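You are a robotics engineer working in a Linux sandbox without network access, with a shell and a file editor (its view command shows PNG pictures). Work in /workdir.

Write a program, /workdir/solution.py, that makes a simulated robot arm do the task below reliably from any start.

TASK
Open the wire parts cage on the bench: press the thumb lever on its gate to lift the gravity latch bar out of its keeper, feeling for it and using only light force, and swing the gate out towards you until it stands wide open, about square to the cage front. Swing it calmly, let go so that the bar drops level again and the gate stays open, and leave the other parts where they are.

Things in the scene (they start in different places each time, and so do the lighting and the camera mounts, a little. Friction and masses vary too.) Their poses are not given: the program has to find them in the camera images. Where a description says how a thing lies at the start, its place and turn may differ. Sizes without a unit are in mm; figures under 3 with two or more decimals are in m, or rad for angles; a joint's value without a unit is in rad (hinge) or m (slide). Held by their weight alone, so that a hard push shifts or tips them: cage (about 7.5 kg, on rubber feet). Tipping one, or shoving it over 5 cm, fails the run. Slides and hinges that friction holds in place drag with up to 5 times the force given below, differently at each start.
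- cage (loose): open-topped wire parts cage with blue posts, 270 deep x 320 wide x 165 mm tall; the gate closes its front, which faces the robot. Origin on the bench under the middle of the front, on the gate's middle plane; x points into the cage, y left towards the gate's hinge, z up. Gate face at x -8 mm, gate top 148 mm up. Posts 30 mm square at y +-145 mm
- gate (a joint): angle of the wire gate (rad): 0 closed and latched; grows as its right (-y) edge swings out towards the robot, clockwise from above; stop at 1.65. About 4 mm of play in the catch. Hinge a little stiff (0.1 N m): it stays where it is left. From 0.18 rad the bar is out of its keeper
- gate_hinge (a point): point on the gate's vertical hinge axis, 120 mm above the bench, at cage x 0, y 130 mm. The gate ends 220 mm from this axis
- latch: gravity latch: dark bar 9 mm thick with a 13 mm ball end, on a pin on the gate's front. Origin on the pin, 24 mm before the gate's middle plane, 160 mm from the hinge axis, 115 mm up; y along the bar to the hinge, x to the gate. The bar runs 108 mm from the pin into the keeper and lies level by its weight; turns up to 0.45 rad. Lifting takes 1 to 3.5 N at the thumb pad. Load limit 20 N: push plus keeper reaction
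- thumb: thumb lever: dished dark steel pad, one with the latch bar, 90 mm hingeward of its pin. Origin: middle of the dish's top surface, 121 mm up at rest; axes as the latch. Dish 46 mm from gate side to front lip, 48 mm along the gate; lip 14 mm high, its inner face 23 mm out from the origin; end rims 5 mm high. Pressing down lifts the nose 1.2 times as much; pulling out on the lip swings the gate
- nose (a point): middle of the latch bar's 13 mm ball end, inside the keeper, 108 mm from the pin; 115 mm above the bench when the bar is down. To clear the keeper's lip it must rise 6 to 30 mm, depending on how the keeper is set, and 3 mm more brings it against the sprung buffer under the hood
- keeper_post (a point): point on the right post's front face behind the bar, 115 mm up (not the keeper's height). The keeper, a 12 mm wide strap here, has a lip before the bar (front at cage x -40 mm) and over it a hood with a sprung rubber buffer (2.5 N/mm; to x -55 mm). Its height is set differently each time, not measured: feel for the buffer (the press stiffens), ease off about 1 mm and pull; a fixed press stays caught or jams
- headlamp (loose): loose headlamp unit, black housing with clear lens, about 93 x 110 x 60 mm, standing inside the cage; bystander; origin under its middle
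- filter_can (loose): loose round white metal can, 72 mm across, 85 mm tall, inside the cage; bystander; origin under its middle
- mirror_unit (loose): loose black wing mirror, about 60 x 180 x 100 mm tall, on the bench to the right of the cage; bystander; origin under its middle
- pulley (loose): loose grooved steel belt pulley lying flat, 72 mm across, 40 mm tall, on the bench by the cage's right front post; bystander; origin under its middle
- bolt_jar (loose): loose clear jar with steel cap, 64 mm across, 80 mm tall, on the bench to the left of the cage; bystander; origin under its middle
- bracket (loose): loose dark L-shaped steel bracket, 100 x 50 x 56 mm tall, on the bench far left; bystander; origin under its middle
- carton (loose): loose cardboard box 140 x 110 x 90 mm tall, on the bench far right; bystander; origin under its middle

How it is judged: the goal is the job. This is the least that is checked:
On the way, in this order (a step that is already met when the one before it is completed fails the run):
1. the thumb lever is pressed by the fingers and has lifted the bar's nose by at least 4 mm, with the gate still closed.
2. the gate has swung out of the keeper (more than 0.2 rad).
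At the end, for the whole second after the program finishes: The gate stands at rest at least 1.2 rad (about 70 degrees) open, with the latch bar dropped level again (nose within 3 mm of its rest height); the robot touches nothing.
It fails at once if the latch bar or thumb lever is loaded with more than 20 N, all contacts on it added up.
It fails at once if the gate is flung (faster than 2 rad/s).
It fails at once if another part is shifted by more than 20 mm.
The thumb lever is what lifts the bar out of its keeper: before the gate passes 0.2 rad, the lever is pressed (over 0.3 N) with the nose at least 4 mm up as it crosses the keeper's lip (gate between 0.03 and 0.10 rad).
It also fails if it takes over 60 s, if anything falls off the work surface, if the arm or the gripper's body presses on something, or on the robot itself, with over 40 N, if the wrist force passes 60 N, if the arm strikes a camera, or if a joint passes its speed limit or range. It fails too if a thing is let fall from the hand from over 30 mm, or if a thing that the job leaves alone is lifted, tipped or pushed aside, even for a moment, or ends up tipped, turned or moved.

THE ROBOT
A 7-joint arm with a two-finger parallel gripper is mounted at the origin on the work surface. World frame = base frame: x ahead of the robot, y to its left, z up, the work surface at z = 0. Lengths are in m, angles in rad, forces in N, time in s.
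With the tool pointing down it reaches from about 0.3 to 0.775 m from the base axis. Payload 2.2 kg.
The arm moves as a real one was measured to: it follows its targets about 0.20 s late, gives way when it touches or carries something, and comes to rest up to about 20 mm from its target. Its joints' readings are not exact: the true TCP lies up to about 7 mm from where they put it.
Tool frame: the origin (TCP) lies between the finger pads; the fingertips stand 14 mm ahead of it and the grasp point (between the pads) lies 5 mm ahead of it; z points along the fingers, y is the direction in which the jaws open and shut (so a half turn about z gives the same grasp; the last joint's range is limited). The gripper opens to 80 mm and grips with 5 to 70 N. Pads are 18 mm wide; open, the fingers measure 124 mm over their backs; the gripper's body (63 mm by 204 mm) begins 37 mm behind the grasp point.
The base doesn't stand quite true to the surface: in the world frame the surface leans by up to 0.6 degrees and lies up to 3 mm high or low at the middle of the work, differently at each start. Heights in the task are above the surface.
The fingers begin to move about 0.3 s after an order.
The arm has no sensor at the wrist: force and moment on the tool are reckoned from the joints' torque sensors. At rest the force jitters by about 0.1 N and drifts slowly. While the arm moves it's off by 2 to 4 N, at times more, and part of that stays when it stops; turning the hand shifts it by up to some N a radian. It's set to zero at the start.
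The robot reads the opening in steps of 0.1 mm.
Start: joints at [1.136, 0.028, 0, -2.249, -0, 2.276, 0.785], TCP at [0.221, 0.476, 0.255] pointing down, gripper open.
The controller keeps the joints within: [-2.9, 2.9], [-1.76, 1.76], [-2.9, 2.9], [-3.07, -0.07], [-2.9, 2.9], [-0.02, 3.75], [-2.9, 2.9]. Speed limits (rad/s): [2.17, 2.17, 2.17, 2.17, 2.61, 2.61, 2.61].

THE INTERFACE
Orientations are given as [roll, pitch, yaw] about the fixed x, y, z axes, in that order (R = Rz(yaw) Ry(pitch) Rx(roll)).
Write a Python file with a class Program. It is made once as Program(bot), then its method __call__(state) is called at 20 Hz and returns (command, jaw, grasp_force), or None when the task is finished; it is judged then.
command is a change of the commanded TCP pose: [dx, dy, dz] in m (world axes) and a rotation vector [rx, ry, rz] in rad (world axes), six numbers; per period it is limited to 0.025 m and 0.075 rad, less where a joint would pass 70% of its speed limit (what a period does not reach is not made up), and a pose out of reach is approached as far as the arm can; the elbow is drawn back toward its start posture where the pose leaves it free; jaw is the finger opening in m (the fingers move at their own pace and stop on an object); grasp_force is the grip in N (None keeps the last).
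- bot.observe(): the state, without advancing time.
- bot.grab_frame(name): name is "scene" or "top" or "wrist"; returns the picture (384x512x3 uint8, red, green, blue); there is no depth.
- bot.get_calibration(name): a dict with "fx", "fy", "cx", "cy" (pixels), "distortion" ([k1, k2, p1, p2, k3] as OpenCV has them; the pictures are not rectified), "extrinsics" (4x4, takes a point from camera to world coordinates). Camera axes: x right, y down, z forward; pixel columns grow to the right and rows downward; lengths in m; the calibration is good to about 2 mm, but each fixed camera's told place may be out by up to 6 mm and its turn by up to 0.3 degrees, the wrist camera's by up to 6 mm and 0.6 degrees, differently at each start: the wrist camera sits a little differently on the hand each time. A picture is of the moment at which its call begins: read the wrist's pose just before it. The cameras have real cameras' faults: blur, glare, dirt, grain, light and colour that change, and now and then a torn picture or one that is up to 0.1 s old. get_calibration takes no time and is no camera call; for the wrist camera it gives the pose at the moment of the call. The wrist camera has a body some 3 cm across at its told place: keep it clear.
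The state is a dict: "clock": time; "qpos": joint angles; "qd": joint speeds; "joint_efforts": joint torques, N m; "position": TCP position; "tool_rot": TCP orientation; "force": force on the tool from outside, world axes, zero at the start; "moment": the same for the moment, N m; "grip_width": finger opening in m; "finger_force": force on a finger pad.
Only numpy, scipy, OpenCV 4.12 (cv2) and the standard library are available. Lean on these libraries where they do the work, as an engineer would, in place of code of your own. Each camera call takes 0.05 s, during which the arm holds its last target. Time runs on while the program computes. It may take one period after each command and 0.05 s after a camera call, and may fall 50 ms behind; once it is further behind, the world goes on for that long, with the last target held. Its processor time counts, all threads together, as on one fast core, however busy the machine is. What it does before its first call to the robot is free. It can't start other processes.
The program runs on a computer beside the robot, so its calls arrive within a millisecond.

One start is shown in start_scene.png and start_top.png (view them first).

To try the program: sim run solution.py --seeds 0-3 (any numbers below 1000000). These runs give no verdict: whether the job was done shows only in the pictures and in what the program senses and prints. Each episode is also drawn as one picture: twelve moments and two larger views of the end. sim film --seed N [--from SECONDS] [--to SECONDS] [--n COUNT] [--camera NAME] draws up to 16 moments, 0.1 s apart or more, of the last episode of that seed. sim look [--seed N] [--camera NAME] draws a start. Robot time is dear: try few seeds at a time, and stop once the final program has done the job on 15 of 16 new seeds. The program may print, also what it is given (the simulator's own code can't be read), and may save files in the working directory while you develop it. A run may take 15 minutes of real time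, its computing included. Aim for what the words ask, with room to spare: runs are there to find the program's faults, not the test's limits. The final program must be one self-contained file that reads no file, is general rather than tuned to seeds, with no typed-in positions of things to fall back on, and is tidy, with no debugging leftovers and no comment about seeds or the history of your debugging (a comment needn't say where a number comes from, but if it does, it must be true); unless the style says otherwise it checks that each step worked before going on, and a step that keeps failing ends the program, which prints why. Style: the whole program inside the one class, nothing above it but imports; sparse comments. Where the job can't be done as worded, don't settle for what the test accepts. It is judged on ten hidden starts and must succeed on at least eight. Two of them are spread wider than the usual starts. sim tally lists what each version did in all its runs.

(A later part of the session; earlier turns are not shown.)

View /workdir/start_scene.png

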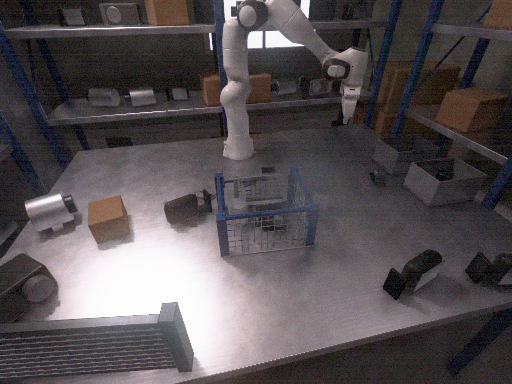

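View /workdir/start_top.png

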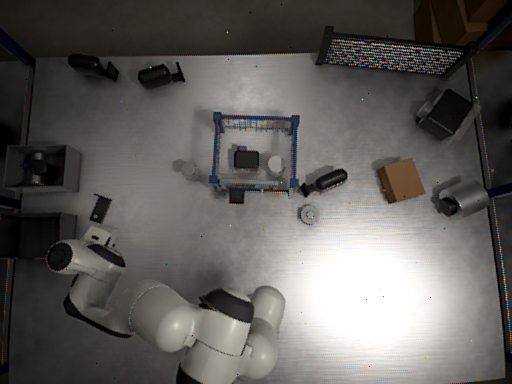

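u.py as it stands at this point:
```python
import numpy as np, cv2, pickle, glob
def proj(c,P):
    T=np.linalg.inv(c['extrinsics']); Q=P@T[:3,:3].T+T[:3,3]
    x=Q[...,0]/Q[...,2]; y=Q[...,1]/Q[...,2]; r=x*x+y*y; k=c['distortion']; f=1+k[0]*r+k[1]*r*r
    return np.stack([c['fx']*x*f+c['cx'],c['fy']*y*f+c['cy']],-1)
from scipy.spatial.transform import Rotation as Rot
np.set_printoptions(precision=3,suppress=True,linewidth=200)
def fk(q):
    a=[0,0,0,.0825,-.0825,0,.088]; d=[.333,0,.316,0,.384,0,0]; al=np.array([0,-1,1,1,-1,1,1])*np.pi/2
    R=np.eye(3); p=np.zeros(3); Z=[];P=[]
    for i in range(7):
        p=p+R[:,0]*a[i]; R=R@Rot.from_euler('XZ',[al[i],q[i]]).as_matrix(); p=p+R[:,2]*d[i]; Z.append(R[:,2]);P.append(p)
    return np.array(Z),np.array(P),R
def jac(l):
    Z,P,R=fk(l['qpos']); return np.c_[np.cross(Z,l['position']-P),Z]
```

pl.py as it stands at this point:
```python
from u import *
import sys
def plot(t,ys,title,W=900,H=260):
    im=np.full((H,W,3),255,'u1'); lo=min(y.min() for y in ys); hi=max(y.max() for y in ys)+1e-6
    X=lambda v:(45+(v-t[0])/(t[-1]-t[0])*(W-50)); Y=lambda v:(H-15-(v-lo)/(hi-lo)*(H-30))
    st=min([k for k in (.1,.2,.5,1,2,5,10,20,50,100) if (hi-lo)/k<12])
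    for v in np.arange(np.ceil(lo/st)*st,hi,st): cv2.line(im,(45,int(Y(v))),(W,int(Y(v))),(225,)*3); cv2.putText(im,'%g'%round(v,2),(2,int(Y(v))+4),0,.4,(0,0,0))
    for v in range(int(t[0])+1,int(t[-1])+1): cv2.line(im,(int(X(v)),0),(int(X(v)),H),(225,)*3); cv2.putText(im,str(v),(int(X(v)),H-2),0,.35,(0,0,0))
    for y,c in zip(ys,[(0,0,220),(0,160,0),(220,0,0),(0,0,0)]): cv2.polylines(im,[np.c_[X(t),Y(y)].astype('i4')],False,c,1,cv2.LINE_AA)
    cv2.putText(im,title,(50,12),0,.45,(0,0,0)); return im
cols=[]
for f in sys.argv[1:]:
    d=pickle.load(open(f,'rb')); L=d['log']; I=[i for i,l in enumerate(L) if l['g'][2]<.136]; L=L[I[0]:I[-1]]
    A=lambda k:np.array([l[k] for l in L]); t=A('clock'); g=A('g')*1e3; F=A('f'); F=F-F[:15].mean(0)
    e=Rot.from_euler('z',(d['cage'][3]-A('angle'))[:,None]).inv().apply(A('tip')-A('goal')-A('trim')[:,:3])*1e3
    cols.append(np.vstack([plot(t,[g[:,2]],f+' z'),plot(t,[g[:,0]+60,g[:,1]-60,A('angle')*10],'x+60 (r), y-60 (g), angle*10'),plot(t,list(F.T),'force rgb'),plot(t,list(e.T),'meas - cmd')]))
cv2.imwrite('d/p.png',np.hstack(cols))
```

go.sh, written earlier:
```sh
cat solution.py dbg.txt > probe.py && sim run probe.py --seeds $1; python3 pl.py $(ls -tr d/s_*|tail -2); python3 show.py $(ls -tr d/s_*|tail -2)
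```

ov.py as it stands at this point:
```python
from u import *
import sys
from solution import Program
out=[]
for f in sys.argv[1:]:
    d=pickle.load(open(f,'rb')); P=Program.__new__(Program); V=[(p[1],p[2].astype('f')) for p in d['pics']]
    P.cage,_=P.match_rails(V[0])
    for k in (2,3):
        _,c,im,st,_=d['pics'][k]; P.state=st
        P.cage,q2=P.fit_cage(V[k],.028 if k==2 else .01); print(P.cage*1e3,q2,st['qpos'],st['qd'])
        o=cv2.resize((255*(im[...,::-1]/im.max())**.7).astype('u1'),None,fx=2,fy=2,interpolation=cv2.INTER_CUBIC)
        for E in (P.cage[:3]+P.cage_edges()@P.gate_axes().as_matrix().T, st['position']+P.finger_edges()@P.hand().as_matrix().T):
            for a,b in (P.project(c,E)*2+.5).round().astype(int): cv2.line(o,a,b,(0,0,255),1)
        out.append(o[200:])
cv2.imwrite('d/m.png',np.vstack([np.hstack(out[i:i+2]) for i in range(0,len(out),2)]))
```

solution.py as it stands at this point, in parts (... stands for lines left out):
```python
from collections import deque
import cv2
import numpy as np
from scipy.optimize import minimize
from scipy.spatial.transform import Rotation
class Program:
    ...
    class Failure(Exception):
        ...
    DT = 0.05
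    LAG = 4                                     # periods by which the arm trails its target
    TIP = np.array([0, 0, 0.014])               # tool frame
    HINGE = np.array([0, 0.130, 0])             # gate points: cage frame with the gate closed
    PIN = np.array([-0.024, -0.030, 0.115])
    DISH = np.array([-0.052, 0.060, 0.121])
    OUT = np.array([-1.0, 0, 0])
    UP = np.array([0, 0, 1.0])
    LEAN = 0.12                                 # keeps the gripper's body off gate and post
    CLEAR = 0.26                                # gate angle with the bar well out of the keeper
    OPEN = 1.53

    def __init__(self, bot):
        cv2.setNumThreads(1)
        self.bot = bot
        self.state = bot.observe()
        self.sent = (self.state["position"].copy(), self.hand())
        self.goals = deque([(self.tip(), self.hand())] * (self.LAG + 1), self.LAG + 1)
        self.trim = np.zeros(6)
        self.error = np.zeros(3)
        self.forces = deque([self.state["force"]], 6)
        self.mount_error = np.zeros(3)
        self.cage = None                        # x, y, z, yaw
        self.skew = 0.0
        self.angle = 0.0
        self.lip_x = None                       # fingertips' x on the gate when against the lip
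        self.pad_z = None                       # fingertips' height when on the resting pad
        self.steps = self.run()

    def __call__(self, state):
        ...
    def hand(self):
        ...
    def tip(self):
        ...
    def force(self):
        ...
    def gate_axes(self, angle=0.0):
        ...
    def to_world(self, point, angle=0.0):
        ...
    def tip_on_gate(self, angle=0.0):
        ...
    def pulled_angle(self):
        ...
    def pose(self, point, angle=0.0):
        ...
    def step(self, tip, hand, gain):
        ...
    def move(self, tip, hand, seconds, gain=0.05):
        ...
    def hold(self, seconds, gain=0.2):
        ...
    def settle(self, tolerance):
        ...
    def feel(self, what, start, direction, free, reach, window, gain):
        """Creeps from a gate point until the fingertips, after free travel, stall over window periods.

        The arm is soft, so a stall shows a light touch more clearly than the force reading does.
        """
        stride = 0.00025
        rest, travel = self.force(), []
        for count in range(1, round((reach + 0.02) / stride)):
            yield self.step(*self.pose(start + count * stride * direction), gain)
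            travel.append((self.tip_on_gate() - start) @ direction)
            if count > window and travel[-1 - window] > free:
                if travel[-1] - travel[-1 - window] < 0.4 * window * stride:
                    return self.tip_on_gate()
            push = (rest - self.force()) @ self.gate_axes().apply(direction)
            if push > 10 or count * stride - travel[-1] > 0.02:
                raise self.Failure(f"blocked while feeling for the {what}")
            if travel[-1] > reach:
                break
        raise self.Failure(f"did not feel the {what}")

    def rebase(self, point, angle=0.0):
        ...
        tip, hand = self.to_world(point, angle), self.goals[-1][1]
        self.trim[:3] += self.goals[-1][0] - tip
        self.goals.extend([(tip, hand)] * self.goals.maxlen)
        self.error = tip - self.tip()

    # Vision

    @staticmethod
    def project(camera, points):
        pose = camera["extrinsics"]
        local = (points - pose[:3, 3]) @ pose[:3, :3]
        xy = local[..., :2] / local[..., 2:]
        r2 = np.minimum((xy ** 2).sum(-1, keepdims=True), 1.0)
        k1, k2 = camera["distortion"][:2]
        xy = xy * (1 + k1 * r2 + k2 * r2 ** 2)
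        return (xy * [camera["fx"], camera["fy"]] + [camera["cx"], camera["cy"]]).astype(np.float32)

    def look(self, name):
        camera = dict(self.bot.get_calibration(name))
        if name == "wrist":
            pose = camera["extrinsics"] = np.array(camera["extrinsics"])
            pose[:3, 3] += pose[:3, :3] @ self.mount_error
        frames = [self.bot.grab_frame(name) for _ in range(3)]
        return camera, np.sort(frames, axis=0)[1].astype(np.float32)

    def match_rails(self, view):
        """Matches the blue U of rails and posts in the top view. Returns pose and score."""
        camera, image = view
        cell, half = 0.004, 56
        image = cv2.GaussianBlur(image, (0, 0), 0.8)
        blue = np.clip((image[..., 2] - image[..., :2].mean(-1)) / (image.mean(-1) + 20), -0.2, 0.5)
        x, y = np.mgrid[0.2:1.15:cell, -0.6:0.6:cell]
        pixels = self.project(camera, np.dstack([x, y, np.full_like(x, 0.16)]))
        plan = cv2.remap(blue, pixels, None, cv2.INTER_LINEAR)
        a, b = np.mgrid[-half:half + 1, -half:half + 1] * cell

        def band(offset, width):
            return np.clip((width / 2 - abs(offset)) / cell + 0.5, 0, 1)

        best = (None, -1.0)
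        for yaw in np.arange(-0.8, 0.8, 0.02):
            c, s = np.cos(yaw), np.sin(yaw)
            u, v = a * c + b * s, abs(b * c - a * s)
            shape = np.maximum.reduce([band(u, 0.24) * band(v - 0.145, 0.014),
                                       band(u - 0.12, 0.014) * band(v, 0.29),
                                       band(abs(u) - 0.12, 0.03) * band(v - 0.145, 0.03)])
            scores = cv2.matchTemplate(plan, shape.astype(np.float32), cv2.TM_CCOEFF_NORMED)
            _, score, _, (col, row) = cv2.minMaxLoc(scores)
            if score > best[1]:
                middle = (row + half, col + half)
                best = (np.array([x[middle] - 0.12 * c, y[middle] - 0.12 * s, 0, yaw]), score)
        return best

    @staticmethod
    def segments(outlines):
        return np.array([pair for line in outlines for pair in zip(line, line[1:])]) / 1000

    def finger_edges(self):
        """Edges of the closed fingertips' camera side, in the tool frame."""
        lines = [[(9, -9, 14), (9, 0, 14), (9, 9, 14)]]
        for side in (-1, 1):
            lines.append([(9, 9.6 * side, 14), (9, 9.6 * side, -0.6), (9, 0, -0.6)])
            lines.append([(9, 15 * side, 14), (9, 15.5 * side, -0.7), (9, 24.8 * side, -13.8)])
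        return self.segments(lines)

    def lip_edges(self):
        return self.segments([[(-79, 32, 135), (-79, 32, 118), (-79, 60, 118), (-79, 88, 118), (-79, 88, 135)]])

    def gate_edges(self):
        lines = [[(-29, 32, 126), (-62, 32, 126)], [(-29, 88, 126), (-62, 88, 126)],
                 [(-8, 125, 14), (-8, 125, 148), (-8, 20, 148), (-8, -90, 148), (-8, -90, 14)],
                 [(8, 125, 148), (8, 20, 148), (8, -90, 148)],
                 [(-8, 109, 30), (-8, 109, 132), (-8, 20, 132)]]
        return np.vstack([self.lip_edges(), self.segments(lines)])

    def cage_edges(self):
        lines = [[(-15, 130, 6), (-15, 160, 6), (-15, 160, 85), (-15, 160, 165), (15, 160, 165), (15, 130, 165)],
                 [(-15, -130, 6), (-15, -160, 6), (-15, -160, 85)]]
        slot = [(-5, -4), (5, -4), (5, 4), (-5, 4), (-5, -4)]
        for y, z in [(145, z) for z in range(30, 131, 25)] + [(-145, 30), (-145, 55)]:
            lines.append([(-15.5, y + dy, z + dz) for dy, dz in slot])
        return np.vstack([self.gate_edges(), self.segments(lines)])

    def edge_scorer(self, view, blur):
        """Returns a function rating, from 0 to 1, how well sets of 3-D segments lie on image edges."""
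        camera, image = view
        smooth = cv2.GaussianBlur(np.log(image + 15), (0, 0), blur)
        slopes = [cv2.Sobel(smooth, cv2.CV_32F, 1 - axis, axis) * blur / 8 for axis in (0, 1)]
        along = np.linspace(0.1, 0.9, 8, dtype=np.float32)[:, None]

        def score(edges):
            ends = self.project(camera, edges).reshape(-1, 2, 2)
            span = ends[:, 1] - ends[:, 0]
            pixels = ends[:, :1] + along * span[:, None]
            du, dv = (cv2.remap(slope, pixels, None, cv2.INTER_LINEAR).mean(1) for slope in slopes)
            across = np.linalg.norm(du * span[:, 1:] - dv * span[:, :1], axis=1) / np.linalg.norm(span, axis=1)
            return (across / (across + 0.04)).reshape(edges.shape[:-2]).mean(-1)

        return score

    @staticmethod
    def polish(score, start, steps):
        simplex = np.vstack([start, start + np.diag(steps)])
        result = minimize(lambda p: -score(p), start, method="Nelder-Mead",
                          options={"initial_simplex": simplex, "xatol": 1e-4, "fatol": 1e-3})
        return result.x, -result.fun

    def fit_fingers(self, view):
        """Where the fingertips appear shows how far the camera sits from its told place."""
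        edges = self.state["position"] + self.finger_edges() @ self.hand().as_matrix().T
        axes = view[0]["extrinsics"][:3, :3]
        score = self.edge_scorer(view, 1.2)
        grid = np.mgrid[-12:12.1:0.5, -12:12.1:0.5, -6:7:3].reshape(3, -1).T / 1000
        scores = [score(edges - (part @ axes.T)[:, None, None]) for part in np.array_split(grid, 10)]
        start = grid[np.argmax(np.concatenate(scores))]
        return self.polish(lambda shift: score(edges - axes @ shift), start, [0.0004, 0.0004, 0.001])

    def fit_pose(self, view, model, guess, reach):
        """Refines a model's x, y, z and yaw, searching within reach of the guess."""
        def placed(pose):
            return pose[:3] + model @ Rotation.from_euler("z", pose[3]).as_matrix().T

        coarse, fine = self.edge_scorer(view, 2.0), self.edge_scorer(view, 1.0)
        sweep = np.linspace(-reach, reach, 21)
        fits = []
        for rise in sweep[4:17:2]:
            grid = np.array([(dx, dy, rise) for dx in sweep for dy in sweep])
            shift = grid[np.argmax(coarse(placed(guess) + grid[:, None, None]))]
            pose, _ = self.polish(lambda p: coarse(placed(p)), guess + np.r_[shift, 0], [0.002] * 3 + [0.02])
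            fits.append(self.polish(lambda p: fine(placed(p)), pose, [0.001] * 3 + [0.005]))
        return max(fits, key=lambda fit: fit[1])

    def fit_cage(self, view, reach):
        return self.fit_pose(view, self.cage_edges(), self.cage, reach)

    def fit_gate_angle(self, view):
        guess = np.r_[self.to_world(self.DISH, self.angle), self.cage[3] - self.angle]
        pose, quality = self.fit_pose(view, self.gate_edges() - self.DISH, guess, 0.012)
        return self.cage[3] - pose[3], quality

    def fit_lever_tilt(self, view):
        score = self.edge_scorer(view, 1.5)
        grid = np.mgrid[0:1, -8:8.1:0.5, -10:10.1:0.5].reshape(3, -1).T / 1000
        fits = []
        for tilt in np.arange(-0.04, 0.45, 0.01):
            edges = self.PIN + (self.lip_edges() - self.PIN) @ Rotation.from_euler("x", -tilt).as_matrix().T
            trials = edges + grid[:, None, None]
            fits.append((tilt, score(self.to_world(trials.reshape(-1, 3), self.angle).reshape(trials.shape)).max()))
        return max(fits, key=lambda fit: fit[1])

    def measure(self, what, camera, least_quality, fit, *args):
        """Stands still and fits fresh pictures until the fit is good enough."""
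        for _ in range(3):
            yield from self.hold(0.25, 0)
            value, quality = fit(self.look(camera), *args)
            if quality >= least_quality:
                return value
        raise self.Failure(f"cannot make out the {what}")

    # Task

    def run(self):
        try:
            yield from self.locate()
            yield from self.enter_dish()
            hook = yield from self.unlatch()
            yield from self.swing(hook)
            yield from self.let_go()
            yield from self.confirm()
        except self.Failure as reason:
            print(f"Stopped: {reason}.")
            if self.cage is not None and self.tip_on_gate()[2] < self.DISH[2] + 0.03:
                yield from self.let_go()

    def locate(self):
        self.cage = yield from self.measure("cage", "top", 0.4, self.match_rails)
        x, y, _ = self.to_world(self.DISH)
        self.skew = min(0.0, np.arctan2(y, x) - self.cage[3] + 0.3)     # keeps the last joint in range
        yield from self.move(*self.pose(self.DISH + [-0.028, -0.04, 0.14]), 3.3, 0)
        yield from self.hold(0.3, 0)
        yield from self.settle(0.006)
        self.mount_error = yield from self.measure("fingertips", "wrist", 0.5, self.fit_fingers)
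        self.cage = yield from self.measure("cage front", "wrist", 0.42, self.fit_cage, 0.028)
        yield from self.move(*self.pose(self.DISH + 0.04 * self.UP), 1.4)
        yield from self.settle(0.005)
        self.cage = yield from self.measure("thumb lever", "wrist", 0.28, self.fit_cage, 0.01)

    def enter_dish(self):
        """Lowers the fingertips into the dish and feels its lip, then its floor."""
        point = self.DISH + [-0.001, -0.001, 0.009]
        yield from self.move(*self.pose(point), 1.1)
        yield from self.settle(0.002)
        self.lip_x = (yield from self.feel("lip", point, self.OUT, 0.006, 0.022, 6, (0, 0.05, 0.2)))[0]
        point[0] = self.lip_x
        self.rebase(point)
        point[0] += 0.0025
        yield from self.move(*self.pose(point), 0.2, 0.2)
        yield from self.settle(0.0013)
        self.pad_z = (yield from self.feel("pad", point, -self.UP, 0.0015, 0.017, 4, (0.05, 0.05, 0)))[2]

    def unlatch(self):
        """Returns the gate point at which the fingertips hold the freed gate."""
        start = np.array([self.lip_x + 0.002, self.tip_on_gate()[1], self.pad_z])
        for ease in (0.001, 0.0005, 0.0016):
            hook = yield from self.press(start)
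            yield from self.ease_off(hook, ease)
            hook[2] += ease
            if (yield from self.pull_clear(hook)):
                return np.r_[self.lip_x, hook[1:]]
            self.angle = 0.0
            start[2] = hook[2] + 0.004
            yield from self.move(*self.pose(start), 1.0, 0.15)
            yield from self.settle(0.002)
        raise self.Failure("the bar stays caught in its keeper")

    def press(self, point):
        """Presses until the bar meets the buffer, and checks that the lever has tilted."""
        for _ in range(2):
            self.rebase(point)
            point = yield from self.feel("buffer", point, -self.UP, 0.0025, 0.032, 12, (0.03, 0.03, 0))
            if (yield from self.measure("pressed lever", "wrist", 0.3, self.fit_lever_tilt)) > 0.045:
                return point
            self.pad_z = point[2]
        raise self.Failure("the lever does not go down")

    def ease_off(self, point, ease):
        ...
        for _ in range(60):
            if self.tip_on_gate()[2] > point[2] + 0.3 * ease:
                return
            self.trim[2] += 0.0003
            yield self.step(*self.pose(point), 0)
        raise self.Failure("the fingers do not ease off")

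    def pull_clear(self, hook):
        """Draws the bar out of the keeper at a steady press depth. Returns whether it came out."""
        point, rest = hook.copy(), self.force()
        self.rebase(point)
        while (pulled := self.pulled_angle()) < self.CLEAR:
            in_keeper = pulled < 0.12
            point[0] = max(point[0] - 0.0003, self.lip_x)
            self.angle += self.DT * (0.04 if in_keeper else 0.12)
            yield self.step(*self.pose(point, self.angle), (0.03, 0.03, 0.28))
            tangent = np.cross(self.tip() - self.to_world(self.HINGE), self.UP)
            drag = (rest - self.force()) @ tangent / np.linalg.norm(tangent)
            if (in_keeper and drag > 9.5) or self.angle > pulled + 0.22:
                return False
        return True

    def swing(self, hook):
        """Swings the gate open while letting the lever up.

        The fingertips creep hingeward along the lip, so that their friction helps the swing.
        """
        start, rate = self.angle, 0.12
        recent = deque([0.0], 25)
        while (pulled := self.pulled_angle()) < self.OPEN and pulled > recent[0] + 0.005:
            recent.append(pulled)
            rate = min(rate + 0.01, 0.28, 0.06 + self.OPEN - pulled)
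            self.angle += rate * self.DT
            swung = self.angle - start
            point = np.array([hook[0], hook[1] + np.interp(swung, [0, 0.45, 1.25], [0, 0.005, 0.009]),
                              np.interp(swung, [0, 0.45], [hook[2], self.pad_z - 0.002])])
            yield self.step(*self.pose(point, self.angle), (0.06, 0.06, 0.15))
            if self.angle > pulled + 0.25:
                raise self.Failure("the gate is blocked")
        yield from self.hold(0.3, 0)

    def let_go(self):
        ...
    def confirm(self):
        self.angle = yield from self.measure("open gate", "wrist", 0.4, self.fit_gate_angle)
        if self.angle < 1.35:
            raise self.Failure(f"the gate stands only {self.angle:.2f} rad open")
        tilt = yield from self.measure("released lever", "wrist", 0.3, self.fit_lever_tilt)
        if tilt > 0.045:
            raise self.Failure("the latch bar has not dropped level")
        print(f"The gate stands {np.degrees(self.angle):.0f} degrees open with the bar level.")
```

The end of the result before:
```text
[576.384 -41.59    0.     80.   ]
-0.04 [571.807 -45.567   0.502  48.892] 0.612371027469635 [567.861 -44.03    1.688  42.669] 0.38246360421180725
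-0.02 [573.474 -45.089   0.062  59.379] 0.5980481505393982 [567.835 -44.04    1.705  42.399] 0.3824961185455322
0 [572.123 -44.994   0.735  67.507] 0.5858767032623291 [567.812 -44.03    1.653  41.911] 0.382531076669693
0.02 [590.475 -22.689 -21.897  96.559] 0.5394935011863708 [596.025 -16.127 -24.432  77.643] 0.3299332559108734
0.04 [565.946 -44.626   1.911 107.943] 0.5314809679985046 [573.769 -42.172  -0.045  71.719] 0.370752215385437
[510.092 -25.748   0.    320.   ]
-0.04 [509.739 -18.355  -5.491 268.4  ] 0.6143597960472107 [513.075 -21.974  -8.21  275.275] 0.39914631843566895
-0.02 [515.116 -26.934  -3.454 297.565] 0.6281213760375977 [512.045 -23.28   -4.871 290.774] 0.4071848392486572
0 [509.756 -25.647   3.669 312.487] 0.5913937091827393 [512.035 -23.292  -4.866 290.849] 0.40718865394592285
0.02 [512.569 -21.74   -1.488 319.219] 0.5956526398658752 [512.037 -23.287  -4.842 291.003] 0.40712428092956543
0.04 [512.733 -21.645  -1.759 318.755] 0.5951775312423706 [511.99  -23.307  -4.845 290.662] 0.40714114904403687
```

```bash
cd /workdir; python3 - <<'E'
s=open('solution.py').read()
def cut(a,b,new):
    global s
    i=s.index(a); j=s.index(b,i) if b else len(s); s=s[:i]+new+s[j:]
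s=s.replace("    OPEN = 1.53\n","    OPEN = 1.53\n    PLAIN, DARK, BLUE = range(3)                # what lies inside an outline\n")
cut("    @staticmethod\n    def segments","    def measure",'''    @staticmethod
    def edge_model(outlines):
        """Segments in m and their kinds, from outlines in mm that run anticlockwise as seen."""
        edges, kinds = zip(*[(pair, kind) for kind, line in outlines for pair in zip(line, line[1:])])
        return np.array(edges) / 1000, np.array(kinds)

    def finger_outlines(self):
        """The closed fingertips' camera side, in the tool frame."""
        lines = []
        for side in (-1, 1):
            lines.append([(9, 0, 14), (9, 9.6 * side, 14), (9, 9.6 * side, -0.6), (9, 0, -0.6)])
            lines.append([(9, 15 * side, 14), (9, 15.5 * side, -0.7), (9, 24.8 * side, -13.8)])
        return [(self.PLAIN, line) for line in lines]

    def lip_outline(self, kind):
        return kind, [(-79, 88, 135), (-79, 88, 118), (-79, 60, 118), (-79, 32, 118), (-79, 32, 135)]

    def gate_outlines(self):
        """Dish, latch bar and gate frame, as gate points."""
        return [self.lip_outline(self.DARK),
                (self.DARK, [(-29, 88, 126), (-46, 88, 126), (-62, 88, 126)]),
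                (self.DARK, [(-62, 32, 126), (-50, 32, 126), (-38, 32, 126)]),
                (self.DARK, [(-28, -45, 113), (-28, -120, 113)]),
                (self.DARK, [(-20, -120, 117), (-20, -45, 117)]),
                (self.PLAIN, [(-8, 125, 14), (-8, 125, 148), (-8, 20, 148), (-8, -90, 148), (-8, -90, 14)]),
                (self.PLAIN, [(8, 125, 148), (8, 20, 148), (8, -90, 148)]),
                (self.PLAIN, [(-8, 109, 30), (-8, 109, 132), (-8, 20, 132)])]

    def post_outlines(self):
        """The front posts and their slots, in the cage frame."""
        lines = [[(15, 130, 165), (15, 160, 165)] + [(-15, 160, z) for z in (165, 125, 85, 45, 6)] + [(-15, 130, 6)],
                 [(15, -130, z) for z in (150, 80, 6)] + [(-15, -130, 6), (-15, -160, 6), (-15, -160, 85)]]
        slot = [(-5, -4), (5, -4), (5, 4), (-5, 4), (-5, -4)]
        for y, z in [(145, z) for z in range(30, 131, 25)] + [(-145, 30), (-145, 55)]:
            lines.append([(-15.5, y + dy, z + dz) for dy, dz in slot])
        return [(self.BLUE, line) for line in lines]

    def edge_scorer(self, view, kinds, blur):
        """Returns a function rating, up to 1, how well sets of 3-D segments lie on image edges."""
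        camera, image = view
        log = cv2.GaussianBlur(np.log(image + 15), (0, 0), blur)
        cues = np.dstack([-log.mean(-1), log[..., 2] - log[..., :2].mean(-1)])
        slopes = [cv2.Sobel(cues, cv2.CV_32F, 1 - axis, axis) * blur / 8 for axis in (0, 1)]
        along = np.linspace(0.1, 0.9, 6, dtype=np.float32)[:, None]

        def score(edges):
            ends = self.project(camera, edges).reshape(-1, 2, 2)
            span = ends[:, 1] - ends[:, 0]
            pixels = ends[:, :1] + along * span[:, None]
            du, dv = (cv2.remap(slope, pixels, None, cv2.INTER_LINEAR).mean(1) for slope in slopes)
            inward = (du * span[:, 1:] - dv * span[:, :1]) / np.linalg.norm(span, axis=1, keepdims=True)
            dark, blue = inward.T.reshape(2, *edges.shape[:-2])
            contrast = np.choose(kinds, [abs(dark), dark, blue])
            return (contrast / (abs(contrast) + 0.03)).mean(-1)

        return score

    @staticmethod
    def polish(score, start, steps):
        simplex = np.vstack([start, start + np.diag(steps)])
        result = minimize(lambda p: -score(p), start, method="Nelder-Mead",
                          options={"initial_simplex": simplex, "xatol": 3e-4, "fatol": 2e-4})
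        return result.x, -result.fun

    def fit_fingers(self, view):
        """Where the fingertips appear shows how far the camera sits from its told place."""
        model, kinds = self.edge_model(self.finger_outlines())
        edges = self.state["position"] + model @ self.hand().as_matrix().T
        axes = view[0]["extrinsics"][:3, :3]
        score = self.edge_scorer(view, kinds, 1.2)
        grid = np.mgrid[-12:12.1:0.5, -12:12.1:0.5, -6:7:3].reshape(3, -1).T / 1000
        scores = [score(edges - (part @ axes.T)[:, None, None]) for part in np.array_split(grid, 10)]
        start = grid[np.argmax(np.concatenate(scores))]
        return self.polish(lambda shift: score(edges - axes @ shift), start, [0.0004, 0.0004, 0.001])

    def fit_outlines(self, view, outlines, reach):
        """Searches within reach of where the dish is thought to be. Returns its place, yaw and the score."""
        model, kinds = self.edge_model(outlines)
        scorers = {blur: self.edge_scorer(view, kinds, blur) for blur in (3.5, 2.0, 1.0)}

        def placed(pose):
            return pose[:3] + (model - self.DISH) @ Rotation.from_euler("xyz", pose[3:]).as_matrix().T

        def refine(pose, blur):
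            return self.polish(lambda p: scorers[blur](placed(p)) - 8 * p[3:5] @ p[3:5],
                               pose, blur * np.repeat([0.001, 0.008], 3))

        sweep = np.linspace(-reach, reach, 19)
        fits = []
        for rise in sweep[3:16:3]:
            guess = np.r_[self.to_world(self.DISH, self.angle), 0, 0, self.cage[3] - self.angle]
            grid = np.array([(dx, dy, rise) for dx in sweep for dy in sweep])
            guess[:3] += grid[np.argmax(scorers[3.5](placed(guess) + grid[:, None, None]))]
            fits.append(refine(refine(guess, 3.5)[0], 2.0))
        pose, quality = refine(max(fits, key=lambda fit: fit[1])[0], 1.0)
        return pose[:3], pose[5], quality

    def fit_cage(self, view, reach):
        dish, yaw, quality = self.fit_outlines(view, self.gate_outlines() + self.post_outlines(), reach)
        return np.r_[dish - Rotation.from_euler("z", yaw).apply(self.DISH), yaw], quality

    def fit_gate_angle(self, view):
        _, yaw, quality = self.fit_outlines(view, self.gate_outlines(), 0.012)
        return self.cage[3] - yaw, quality

    def fit_lever_tilt(self, view):
        model, kinds = self.edge_model([self.lip_outline(self.DARK)])
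        score = self.edge_scorer(view, kinds, 1.5)
        grid = self.gate_axes(self.angle).apply(np.mgrid[0:1, -6:6.1:0.5, -8:8.1:0.5].reshape(3, -1).T / 1000)
        fits = []
        for tilt in np.arange(-0.06, 0.45, 0.01):
            points = self.PIN + Rotation.from_euler("x", -tilt).apply(model.reshape(-1, 3) - self.PIN)
            edges = self.to_world(points, self.angle).reshape(model.shape)
            fits.append((tilt, score(edges + grid[:, None, None]).max()))
        return max(fits, key=lambda fit: fit[1])

''')
s=s.replace("def lip_outline(self, kind):\n        return kind,","def lip_outline(self):\n        return self.DARK,").replace("lip_outline(self.DARK)","lip_outline()")
open('solution.py','w').write(s)
E
cat > t5.py <<'E'
from u import *
from solution import Program
import sys,time
from multiprocessing import Pool
def one(f):
    rng=np.random.default_rng(0); o=''
    d=pickle.load(open(f,'rb')); P=Program.__new__(Program); P.angle=0; V=[(p[1],p[2].astype('f')) for p in d['pics']]
    c0,_=P.match_rails(V[0]); R=[]; t=time.process_time()
    for i in range(8):
        P.cage=c0+(i>0)*rng.uniform(-1,1,4)*[.012,.012,.008,.04]; P.cage,q=P.fit_cage(V[2],.03); a=np.r_[P.to_world(P.DISH),P.cage[3],q]
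        P.cage,q=P.fit_cage(V[3],.01); R.append(np.r_[a,P.to_world(P.DISH),P.cage[3],q]*1e3)
    o+=f'{f} {np.median(R,0).round(1)} range {np.ptp(R,axis=0).round(1)} {(time.process_time()-t)/16:.2f}s'
    if d['log'][-1]['angle']>1:
        o+=f'\n   tilt {np.array(P.fit_lever_tilt(V[3]))} {np.array(P.fit_lever_tilt(V[4]))}'; P.angle=1.55; r=P.fit_gate_angle(V[-2]); P.angle=r[0]; o+=f' gate {np.array(r)} {np.array(P.fit_lever_tilt(V[-2]))}'
    return o
print('\n'.join(Pool(4).map(one,sys.argv[1:])))
E
python3 t5.py d/s_*
sed -i 's/P.cage_edges()/P.edge_model(P.gate_outlines()+P.post_outlines())[0]/; s/P.finger_edges()/P.edge_model(P.finger_outlines())[0]/; s/P.state=st/P.state=st; P.angle=0/' ov.py; python3 ov.py d/s_16036802.pkl d/s_16030131.pkl
```

View /workdir/d/m.png

```text
d/s_15167999.pkl [523.3  57.7 123.2 183.1 574.  521.1  60.8 123.6 184.3 425.8] range [0.1 0.1 0.2 0.3 0.1 0.1 0.  0.1 0.7 0.1] 0.54s
d/s_15168028.pkl [ 577.7  180.   118.9 -113.9  618.7  574.7  182.6  118.2 -112.3  443.7] range [0.2 0.1 0.2 1.  0.5 0.1 0.  0.1 1.  0.1] 0.58s
d/s_15910193.pkl [524.2  58.3 123.1 181.7 595.5 522.   61.2 123.2 184.6 433.9] range [  1.    1.1   7.8  22.7 152.2   0.1   0.1   0.    0.8   0.2] 0.56s
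   tilt [0.    0.839] [0.26  0.803] gate [1.547 0.585] [-0.03   0.753]
d/s_15911150.pkl [ 576.5  181.3  120.3 -112.7  622.5  573.7  183.6  120.6 -110.9  447.1] range [0.7 0.1 0.7 1.6 4.2 0.2 0.1 0.1 1.  0.4] 0.57s
   tilt [-0.01   0.862] [0.16  0.771] gate [1.572 0.495] [-0.04  0.85]
d/s_16030131.pkl [447.5  15.8 116.5 292.3 493.  445.   19.3 116.1 296.9 363.2] range [0.5 1.8 0.9 8.  6.4 0.2 0.  0.2 1.5 0.5] 0.59s
d/s_16036802.pkl [515.8  11.4 120.6  57.4 486.9 513.7  13.5 121.7  63.7 325.1] range [0.2 0.2 0.2 1.3 0.5 0.1 0.  0.1 0.9 0.2] 0.56s
d/s_16062768.pkl [ 581.6  107.3  123.5 -221.8  562.1  578.6  109.6  124.  -217.5  419.4] range [ 0.4  0.3  1.4  2.8 10.6  0.2  0.1  0.2  0.5  0.3] 0.60s
   tilt [-0.01   0.851] [0.23  0.783] gate [1.568 0.577] [-0.02   0.803]
d/s_16064483.pkl [ 577.   181.1  119.9 -112.8  616.8  573.8  183.6  119.5 -111.6  446.1] range [0.2 0.  0.4 0.8 0.5 0.2 0.1 0.2 1.9 0.3] 0.61s
   tilt [0.02  0.855] [0.17 0.75] gate [1.57  0.526] [-0.03   0.873]
[571.199 -45.49   -0.47   57.001] 0.4870545256564327 [ 0.37  -0.142 -0.427 -2.407 -0.073  2.378 -2.438] [-0.12   0.005  0.12  -0.001  0.028 -0.    -0.018]
[569.4   -43.095   0.742  64.079] 0.32507142587963417 [ 0.217  0.139 -0.183 -2.439  0.058  2.682 -2.445] [-0.062 -0.001  0.064 -0.001  0.001  0.004  0.   ]
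[514.647 -27.958  -4.19  297.666] 0.4954281496536664 [ 0.41  -0.371 -0.503 -2.606 -0.196  2.363 -2.611] [-0.099  0.015  0.1    0.001  0.06   0.002 -0.044]
[512.334 -22.89   -4.924 297.098] 0.36308707182814987 [ 0.354 -0.007 -0.317 -2.655  0.064  2.757 -2.682] [-0.028 -0.01   0.035  0.001 -0.001 -0.     0.   ]
```

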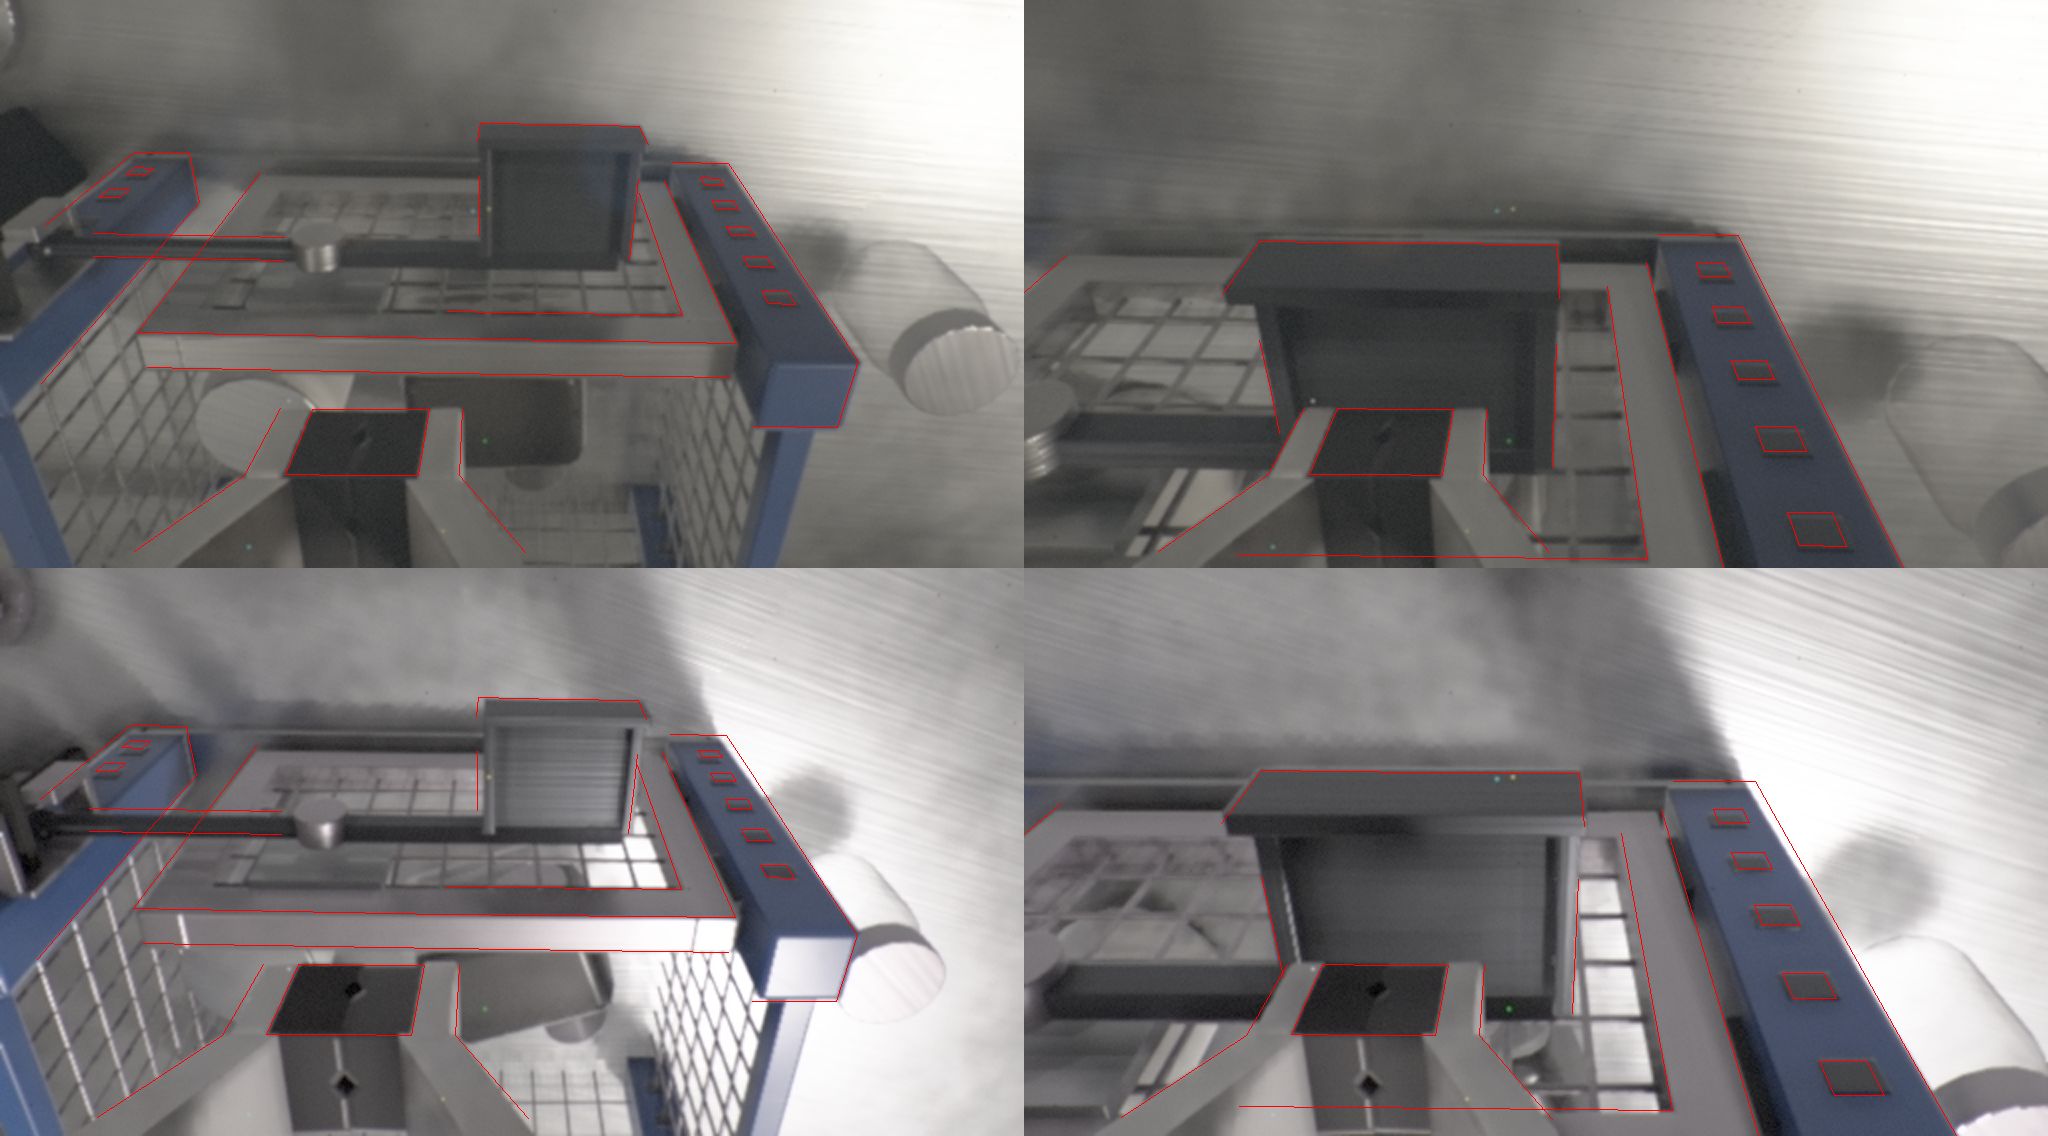

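```bash
cd /workdir; python3 - <<'E'
s=open('solution.py').read()
def rep(a,b):
    global s
    assert a in s,a; s=s.replace(a,b)
rep('0.42, self.fit_cage, 0.028','0.33, self.fit_cage, 0.03'); rep('0.28, self.fit_cage','0.22, self.fit_cage'); rep('0.4, self.fit_gate_angle','0.3, self.fit_gate_angle')
rep('''            if push > 10 or count * stride - travel[-1] > 0.02:
                raise self.Failure(f"blocked while feeling for the {what}")
            if travel[-1] > reach:
                break
        raise self.Failure(f"did not feel the {what}")
''','''            if push > 9 or count * stride - travel[-1] > 0.02 or travel[-1] > reach:
                break
        yield from self.move(*self.pose(start), 0.8, 0)
        raise self.Failure(f"did not feel the {what} where it should be")
''')
rep('''            point[0] = max(point[0] - 0.0003, self.lip_x)
''','''            point[0] = max(point[0] - 0.0003, self.lip_x)
            point[1] = hook[1] + self.creep(pulled)
''')
rep('''    def pull_clear(''','''    @staticmethod
    def creep(angle):
        """How far the fingertips slide hingeward along the lip, so that their friction helps the swing."""
        return np.interp(angle, [0.1, 0.26, 0.7, 1.5], [0, 0.003, 0.007, 0.009])

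    def pull_clear(''')
rep('''letting the lever up.

        The fingertips creep hingeward along the lip, so that their friction helps the swing.
        """''','''letting the lever up."""''')
rep('''            swung = self.angle - start
            point = np.array([hook[0], hook[1] + np.interp(swung, [0, 0.45, 1.25], [0, 0.005, 0.009]),
                              np.interp(swung, [0, 0.45], [hook[2], self.pad_z - 0.002])])
''','''            height = np.interp(self.angle - start, [0, 0.5], [hook[2], self.pad_z - 0.002])
            point = np.array([self.lip_x, hook[1] + self.creep(pulled), height])
''')
rep("return np.r_[self.lip_x, hook[1:]]","return hook")
open('solution.py','w').write(s)
E
sh go.sh 2,3,5,6
```

View /workdir/d/p.png

```text
seed 2: ran (41.0 s, 1.0 s of it while the program computed)
  peaks (forces smoothed over 0.04 s; joint_speed as a share of its limit): {'wrist_N': 5.69, 'joint_speed': 0.57}
  printed:
    rails [576.4 -41.6   0.   80. ] 0.81
    fingers [ 0.5 -6.8 -2.4] 0.68
    cage [570.9 -45.5  -0.2  56.9] 0.49 t 5.0167
    cage [569.7 -43.    0.4  66.7] 0.33 t 7.425
    tilt [0.2  0.72] lip -64.8 pad 122.4 [-62.1  58.7 104.9] t 21.9
    pull True z err 0.00 0.10 drag 8.1 lag 0.13 t 29.6583
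    gate [1.516 0.606] pulled 1.542
    tilt [-0.03  0.73] lip -64.8 pad 122.4 [-53.5  60.3 182.2] t 39.4333
    The gate stands 87 degrees open with the bar level.
    d/s_17153492.pkl
seed 3: ran (38.57 s, 0.97 s of it while the program computed)
  peaks (forces smoothed over 0.04 s; joint_speed as a share of its limit): {'wrist_N': 5.95, 'joint_speed': 0.59}
  printed:
    rails [510.1 -25.7   0.  320. ] 0.72
    fingers [ 0.5 -2.5  4.6] 0.73
    cage [513.8 -26.7  -3.7 292.5] 0.49 t 5.0167
    cage [511.1 -22.6  -3.4 294.5] 0.39 t 7.4167
    tilt [0.12 0.83] lip -65.7 pad 123.3 [-63.2  59.2 114.4] t 19.4917
    pull True z err -0.76 0.37 drag 6.7 lag 0.10 t 27.1
    gate [1.511 0.629] pulled 1.536
    tilt [-0.03  0.83] lip -65.7 pad 123.3 [-53.5  60.3 183.3] t 37.0417
    The gate stands 87 degrees open with the bar level.
    d/s_17151887.pkl
seed 5: ran (38.9 s, 0.9 s of it while the program computed)
  peaks (forces smoothed over 0.04 s; joint_speed as a share of its limit): {'wrist_N': 6.26, 'joint_speed': 0.57}
  printed:
    rails [648.4  42.4   0.   80. ] 0.8
    fingers [-1.1  3.6  4.7] 0.72
    cage [658.3  35.4  -3.5  61.9] 0.59 t 5.0083
    cage [655.8  38.   -2.8  67.7] 0.45 t 7.3333
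    tilt [0.12 0.83] lip -67.8 pad 126.5 [-65.6  59.2 118.4] t 19.825
    pull True z err 0.00 0.32 drag 6.6 lag 0.13 t 27.475
    gate [1.558 0.544] pulled 1.55
    tilt [-0.05  0.88] lip -67.8 pad 126.5 [-51.7  58.8 181.4] t 37.35
    The gate stands 89 degrees open with the bar level.
    d/s_17156587.pkl
seed 6: ran (42.28 s, 0.93 s of it while the program computed)
  peaks (forces smoothed over 0.04 s; joint_speed as a share of its limit): {'wrist_N': 5.8, 'joint_speed': 0.6}
  printed:
    rails [549.5 -91.1   0.  160. ] 0.79
    fingers [-0.8 -4.1  4. ] 0.75
    cage [553.3 -98.2   3.7 130.8] 0.54 t 5.0
    cage [551.5 -95.    4.7 135.6] 0.41 t 7.375
    tilt [0.33 0.8 ] lip -64.3 pad 121.5 [-62.   57.7  97.4] t 23.125
    pull True z err -0.13 0.14 drag 7.7 lag 0.12 t 30.7333
    gate [1.498 0.602] pulled 1.553
    tilt [0.02 0.7 ] lip -64.3 pad 121.5 [-57.   60.4 182.9] t 40.7417
    The gate stands 86 degrees open with the bar level.
    d/s_17159610.pkl
seed 2 drawn, picture: /workdir/pics/film_17_2.png
seed 3 drawn, picture: /workdir/pics/film_17_3.png
seed 5 drawn, picture: /workdir/pics/film_17_5.png
seed 6 drawn, picture: /workdir/pics/film_17_6.png
4 run
```

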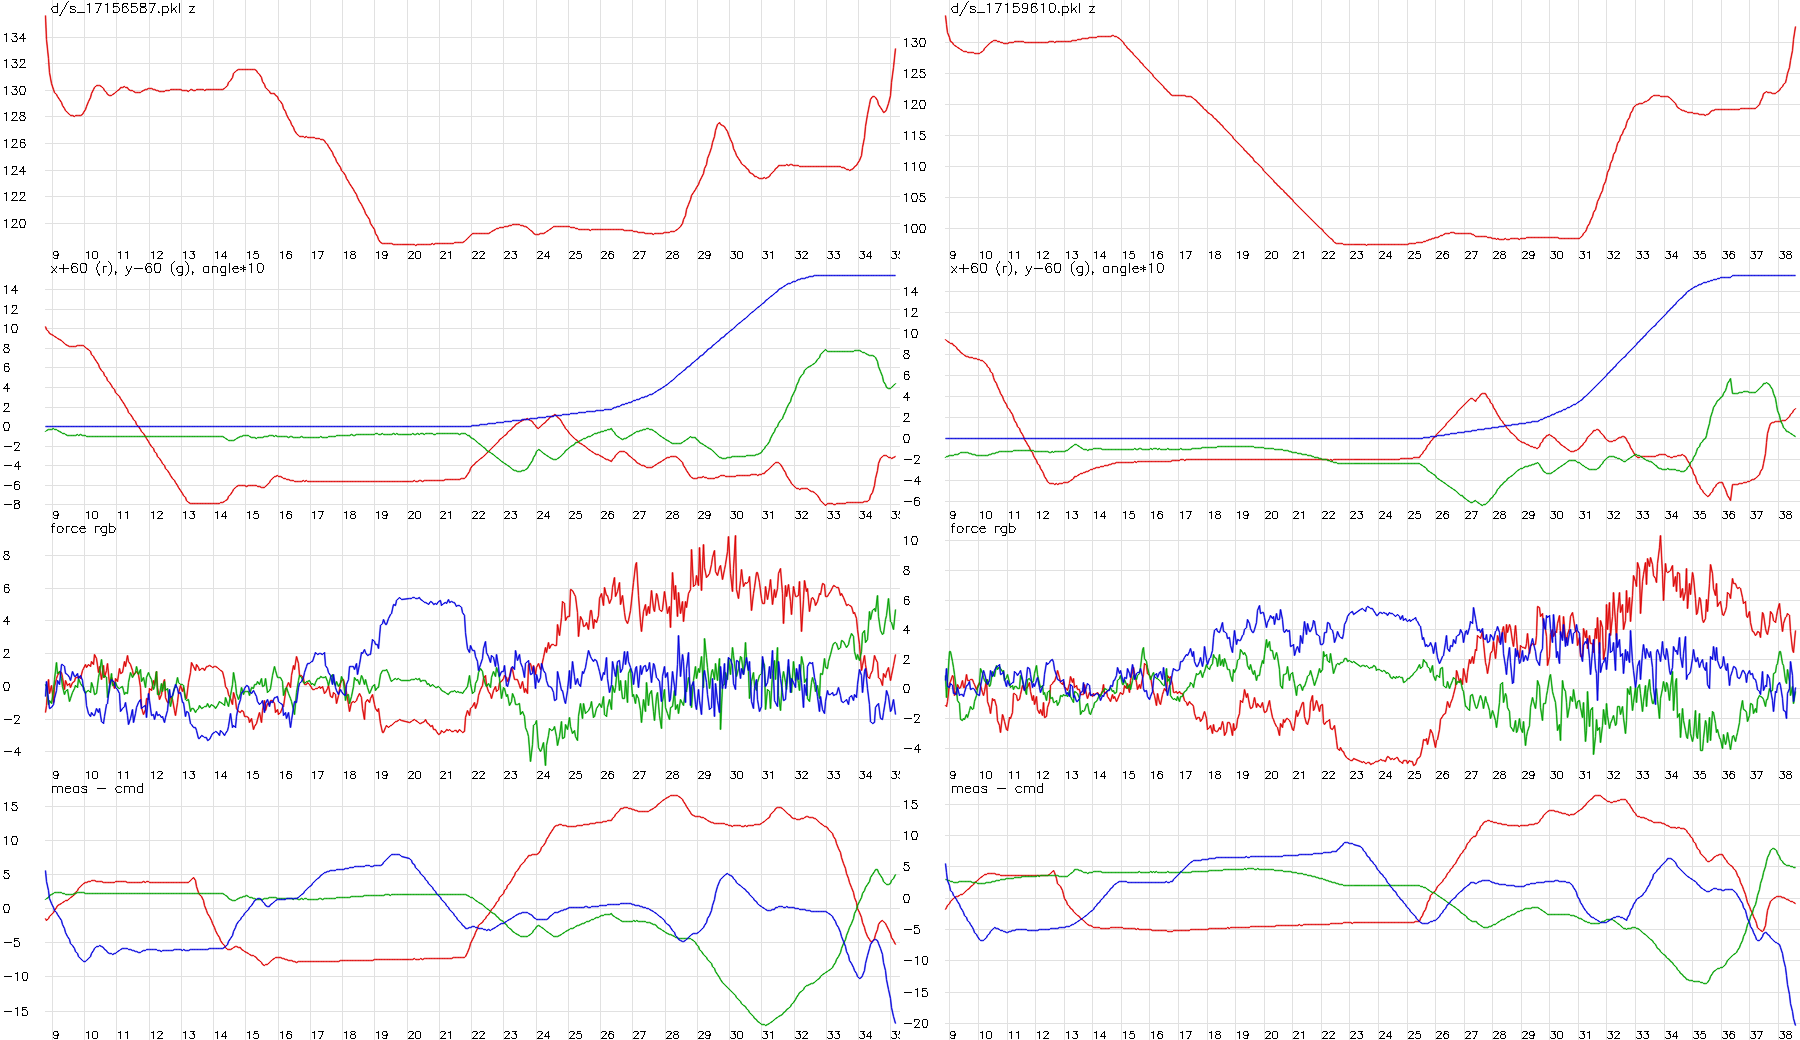

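```bash
cd /workdir; python3 -c "
from u import *
for f in sorted(glob.glob('d/s_17*')):
    d=pickle.load(open(f,'rb')); q=np.array([l['qpos'] for l in d['log']]); c=d['cage']; p=c[:3]+Rot.from_euler('z',c[3]).apply([-.052,.06,0]); print(round(np.arctan2(p[1],p[0])-c[3],2),q[:,6].min(),q[:,6].argmin(),q[300,6],q.min(0),q.max(0))
"
python3 - <<'E'
s=open('solution.py').read()
def rep(a,b):
    global s
    assert a in s,a; s=s.replace(a,b)
rep("        self.steps = self.run()","        self.free_force = None\n        self.steps = self.run()")
rep("""0.017, 4, (0.05, 0.05, 0)))[2]
""","""0.017, 4, (0.05, 0.05, 0)))[2]
        self.free_force = self.force()
""")
rep("point, rest = hook.copy(), self.force()","point = hook.copy()")
rep("drag = (rest - self.force())","drag = (self.free_force - self.force())")
rep("drag > 9.5","drag > 9")
rep("[-0.001, -0.001, 0.009]","[-0.001, -0.001, 0.01]"); rep("0.0025, 0.032","0.0025, 0.036"); rep("(0.001, 0.0005, 0.0016)","(0.001, 0.0006)")
rep("self.cage[3] + 0.3) ","self.cage[3] + 0.4) ")
open('solution.py','w').write(s)
E
cat solution.py dbg.txt - > probe.py <<'E'
    first=True
    def press(s,p):
        h=yield from super().press(p)
        if s.first:
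            s.first=False; s.rebase(h); h[2]+=.005; yield from s.move(*s.pose(h),1.2,(0,0,.25))
        return h
E
sim run probe.py --seeds 0;  python3 pl.py $(ls -tr d/s_*|tail -1)
```

View /workdir/d/p.png

```text
-0.25 -2.718505902998932 371 -2.7122787569528195 [ 0.048 -0.5   -0.677 -2.827 -0.376  2.276 -2.719] [ 1.136  0.056  0.16  -2.254  0.111  2.911  0.785]
-0.04 -2.4450916660670745 117 -2.4191045956318935 [ 0.04  -0.316 -0.615 -2.577 -0.258  2.276 -2.445] [ 1.136  0.237  0.    -2.254  0.052  2.841  0.785]
0.09 -2.341141359775663 85 -2.263241523353315 [ 0.187 -0.12  -0.415 -2.405 -0.123  2.276 -2.341] [ 1.136  0.505  0.    -1.898  0.05   2.68   0.785]
-0.22 -2.6728861039851792 303 -2.672834099993281 [-0.105 -0.434 -0.729 -2.664 -0.348  2.276 -2.673] [ 1.136  0.189  0.013 -2.254  0.109  2.884  0.785]
seed 0: ran (36.7 s, 0.65 s of it while the program computed)
  peaks (forces smoothed over 0.04 s; joint_speed as a share of its limit): {'wrist_N': 13.4, 'joint_speed': 0.58}
  printed:
    rails [586.4  16.2   0.  200. ] 0.87
    fingers [-1.3 -6.4  1.9] 0.76
    cage [585.6   8.4   3.7 184.3] 0.6 t 5.0167
    cage [583.4  11.9   3.  184.9] 0.43 t 7.3583
    tilt [0.28 0.81] lip -64.8 pad 123.5 [-62.   58.2 102.6] t 22.4333
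    pull False z err 0.00 0.00 drag 8.9 lag 0.14 t 27.3
    Stopped: the arm does not reach its target.
    d/s_17352039.pkl
seed 0 drawn, picture: /workdir/pics/film_18_0.png
1 run
```

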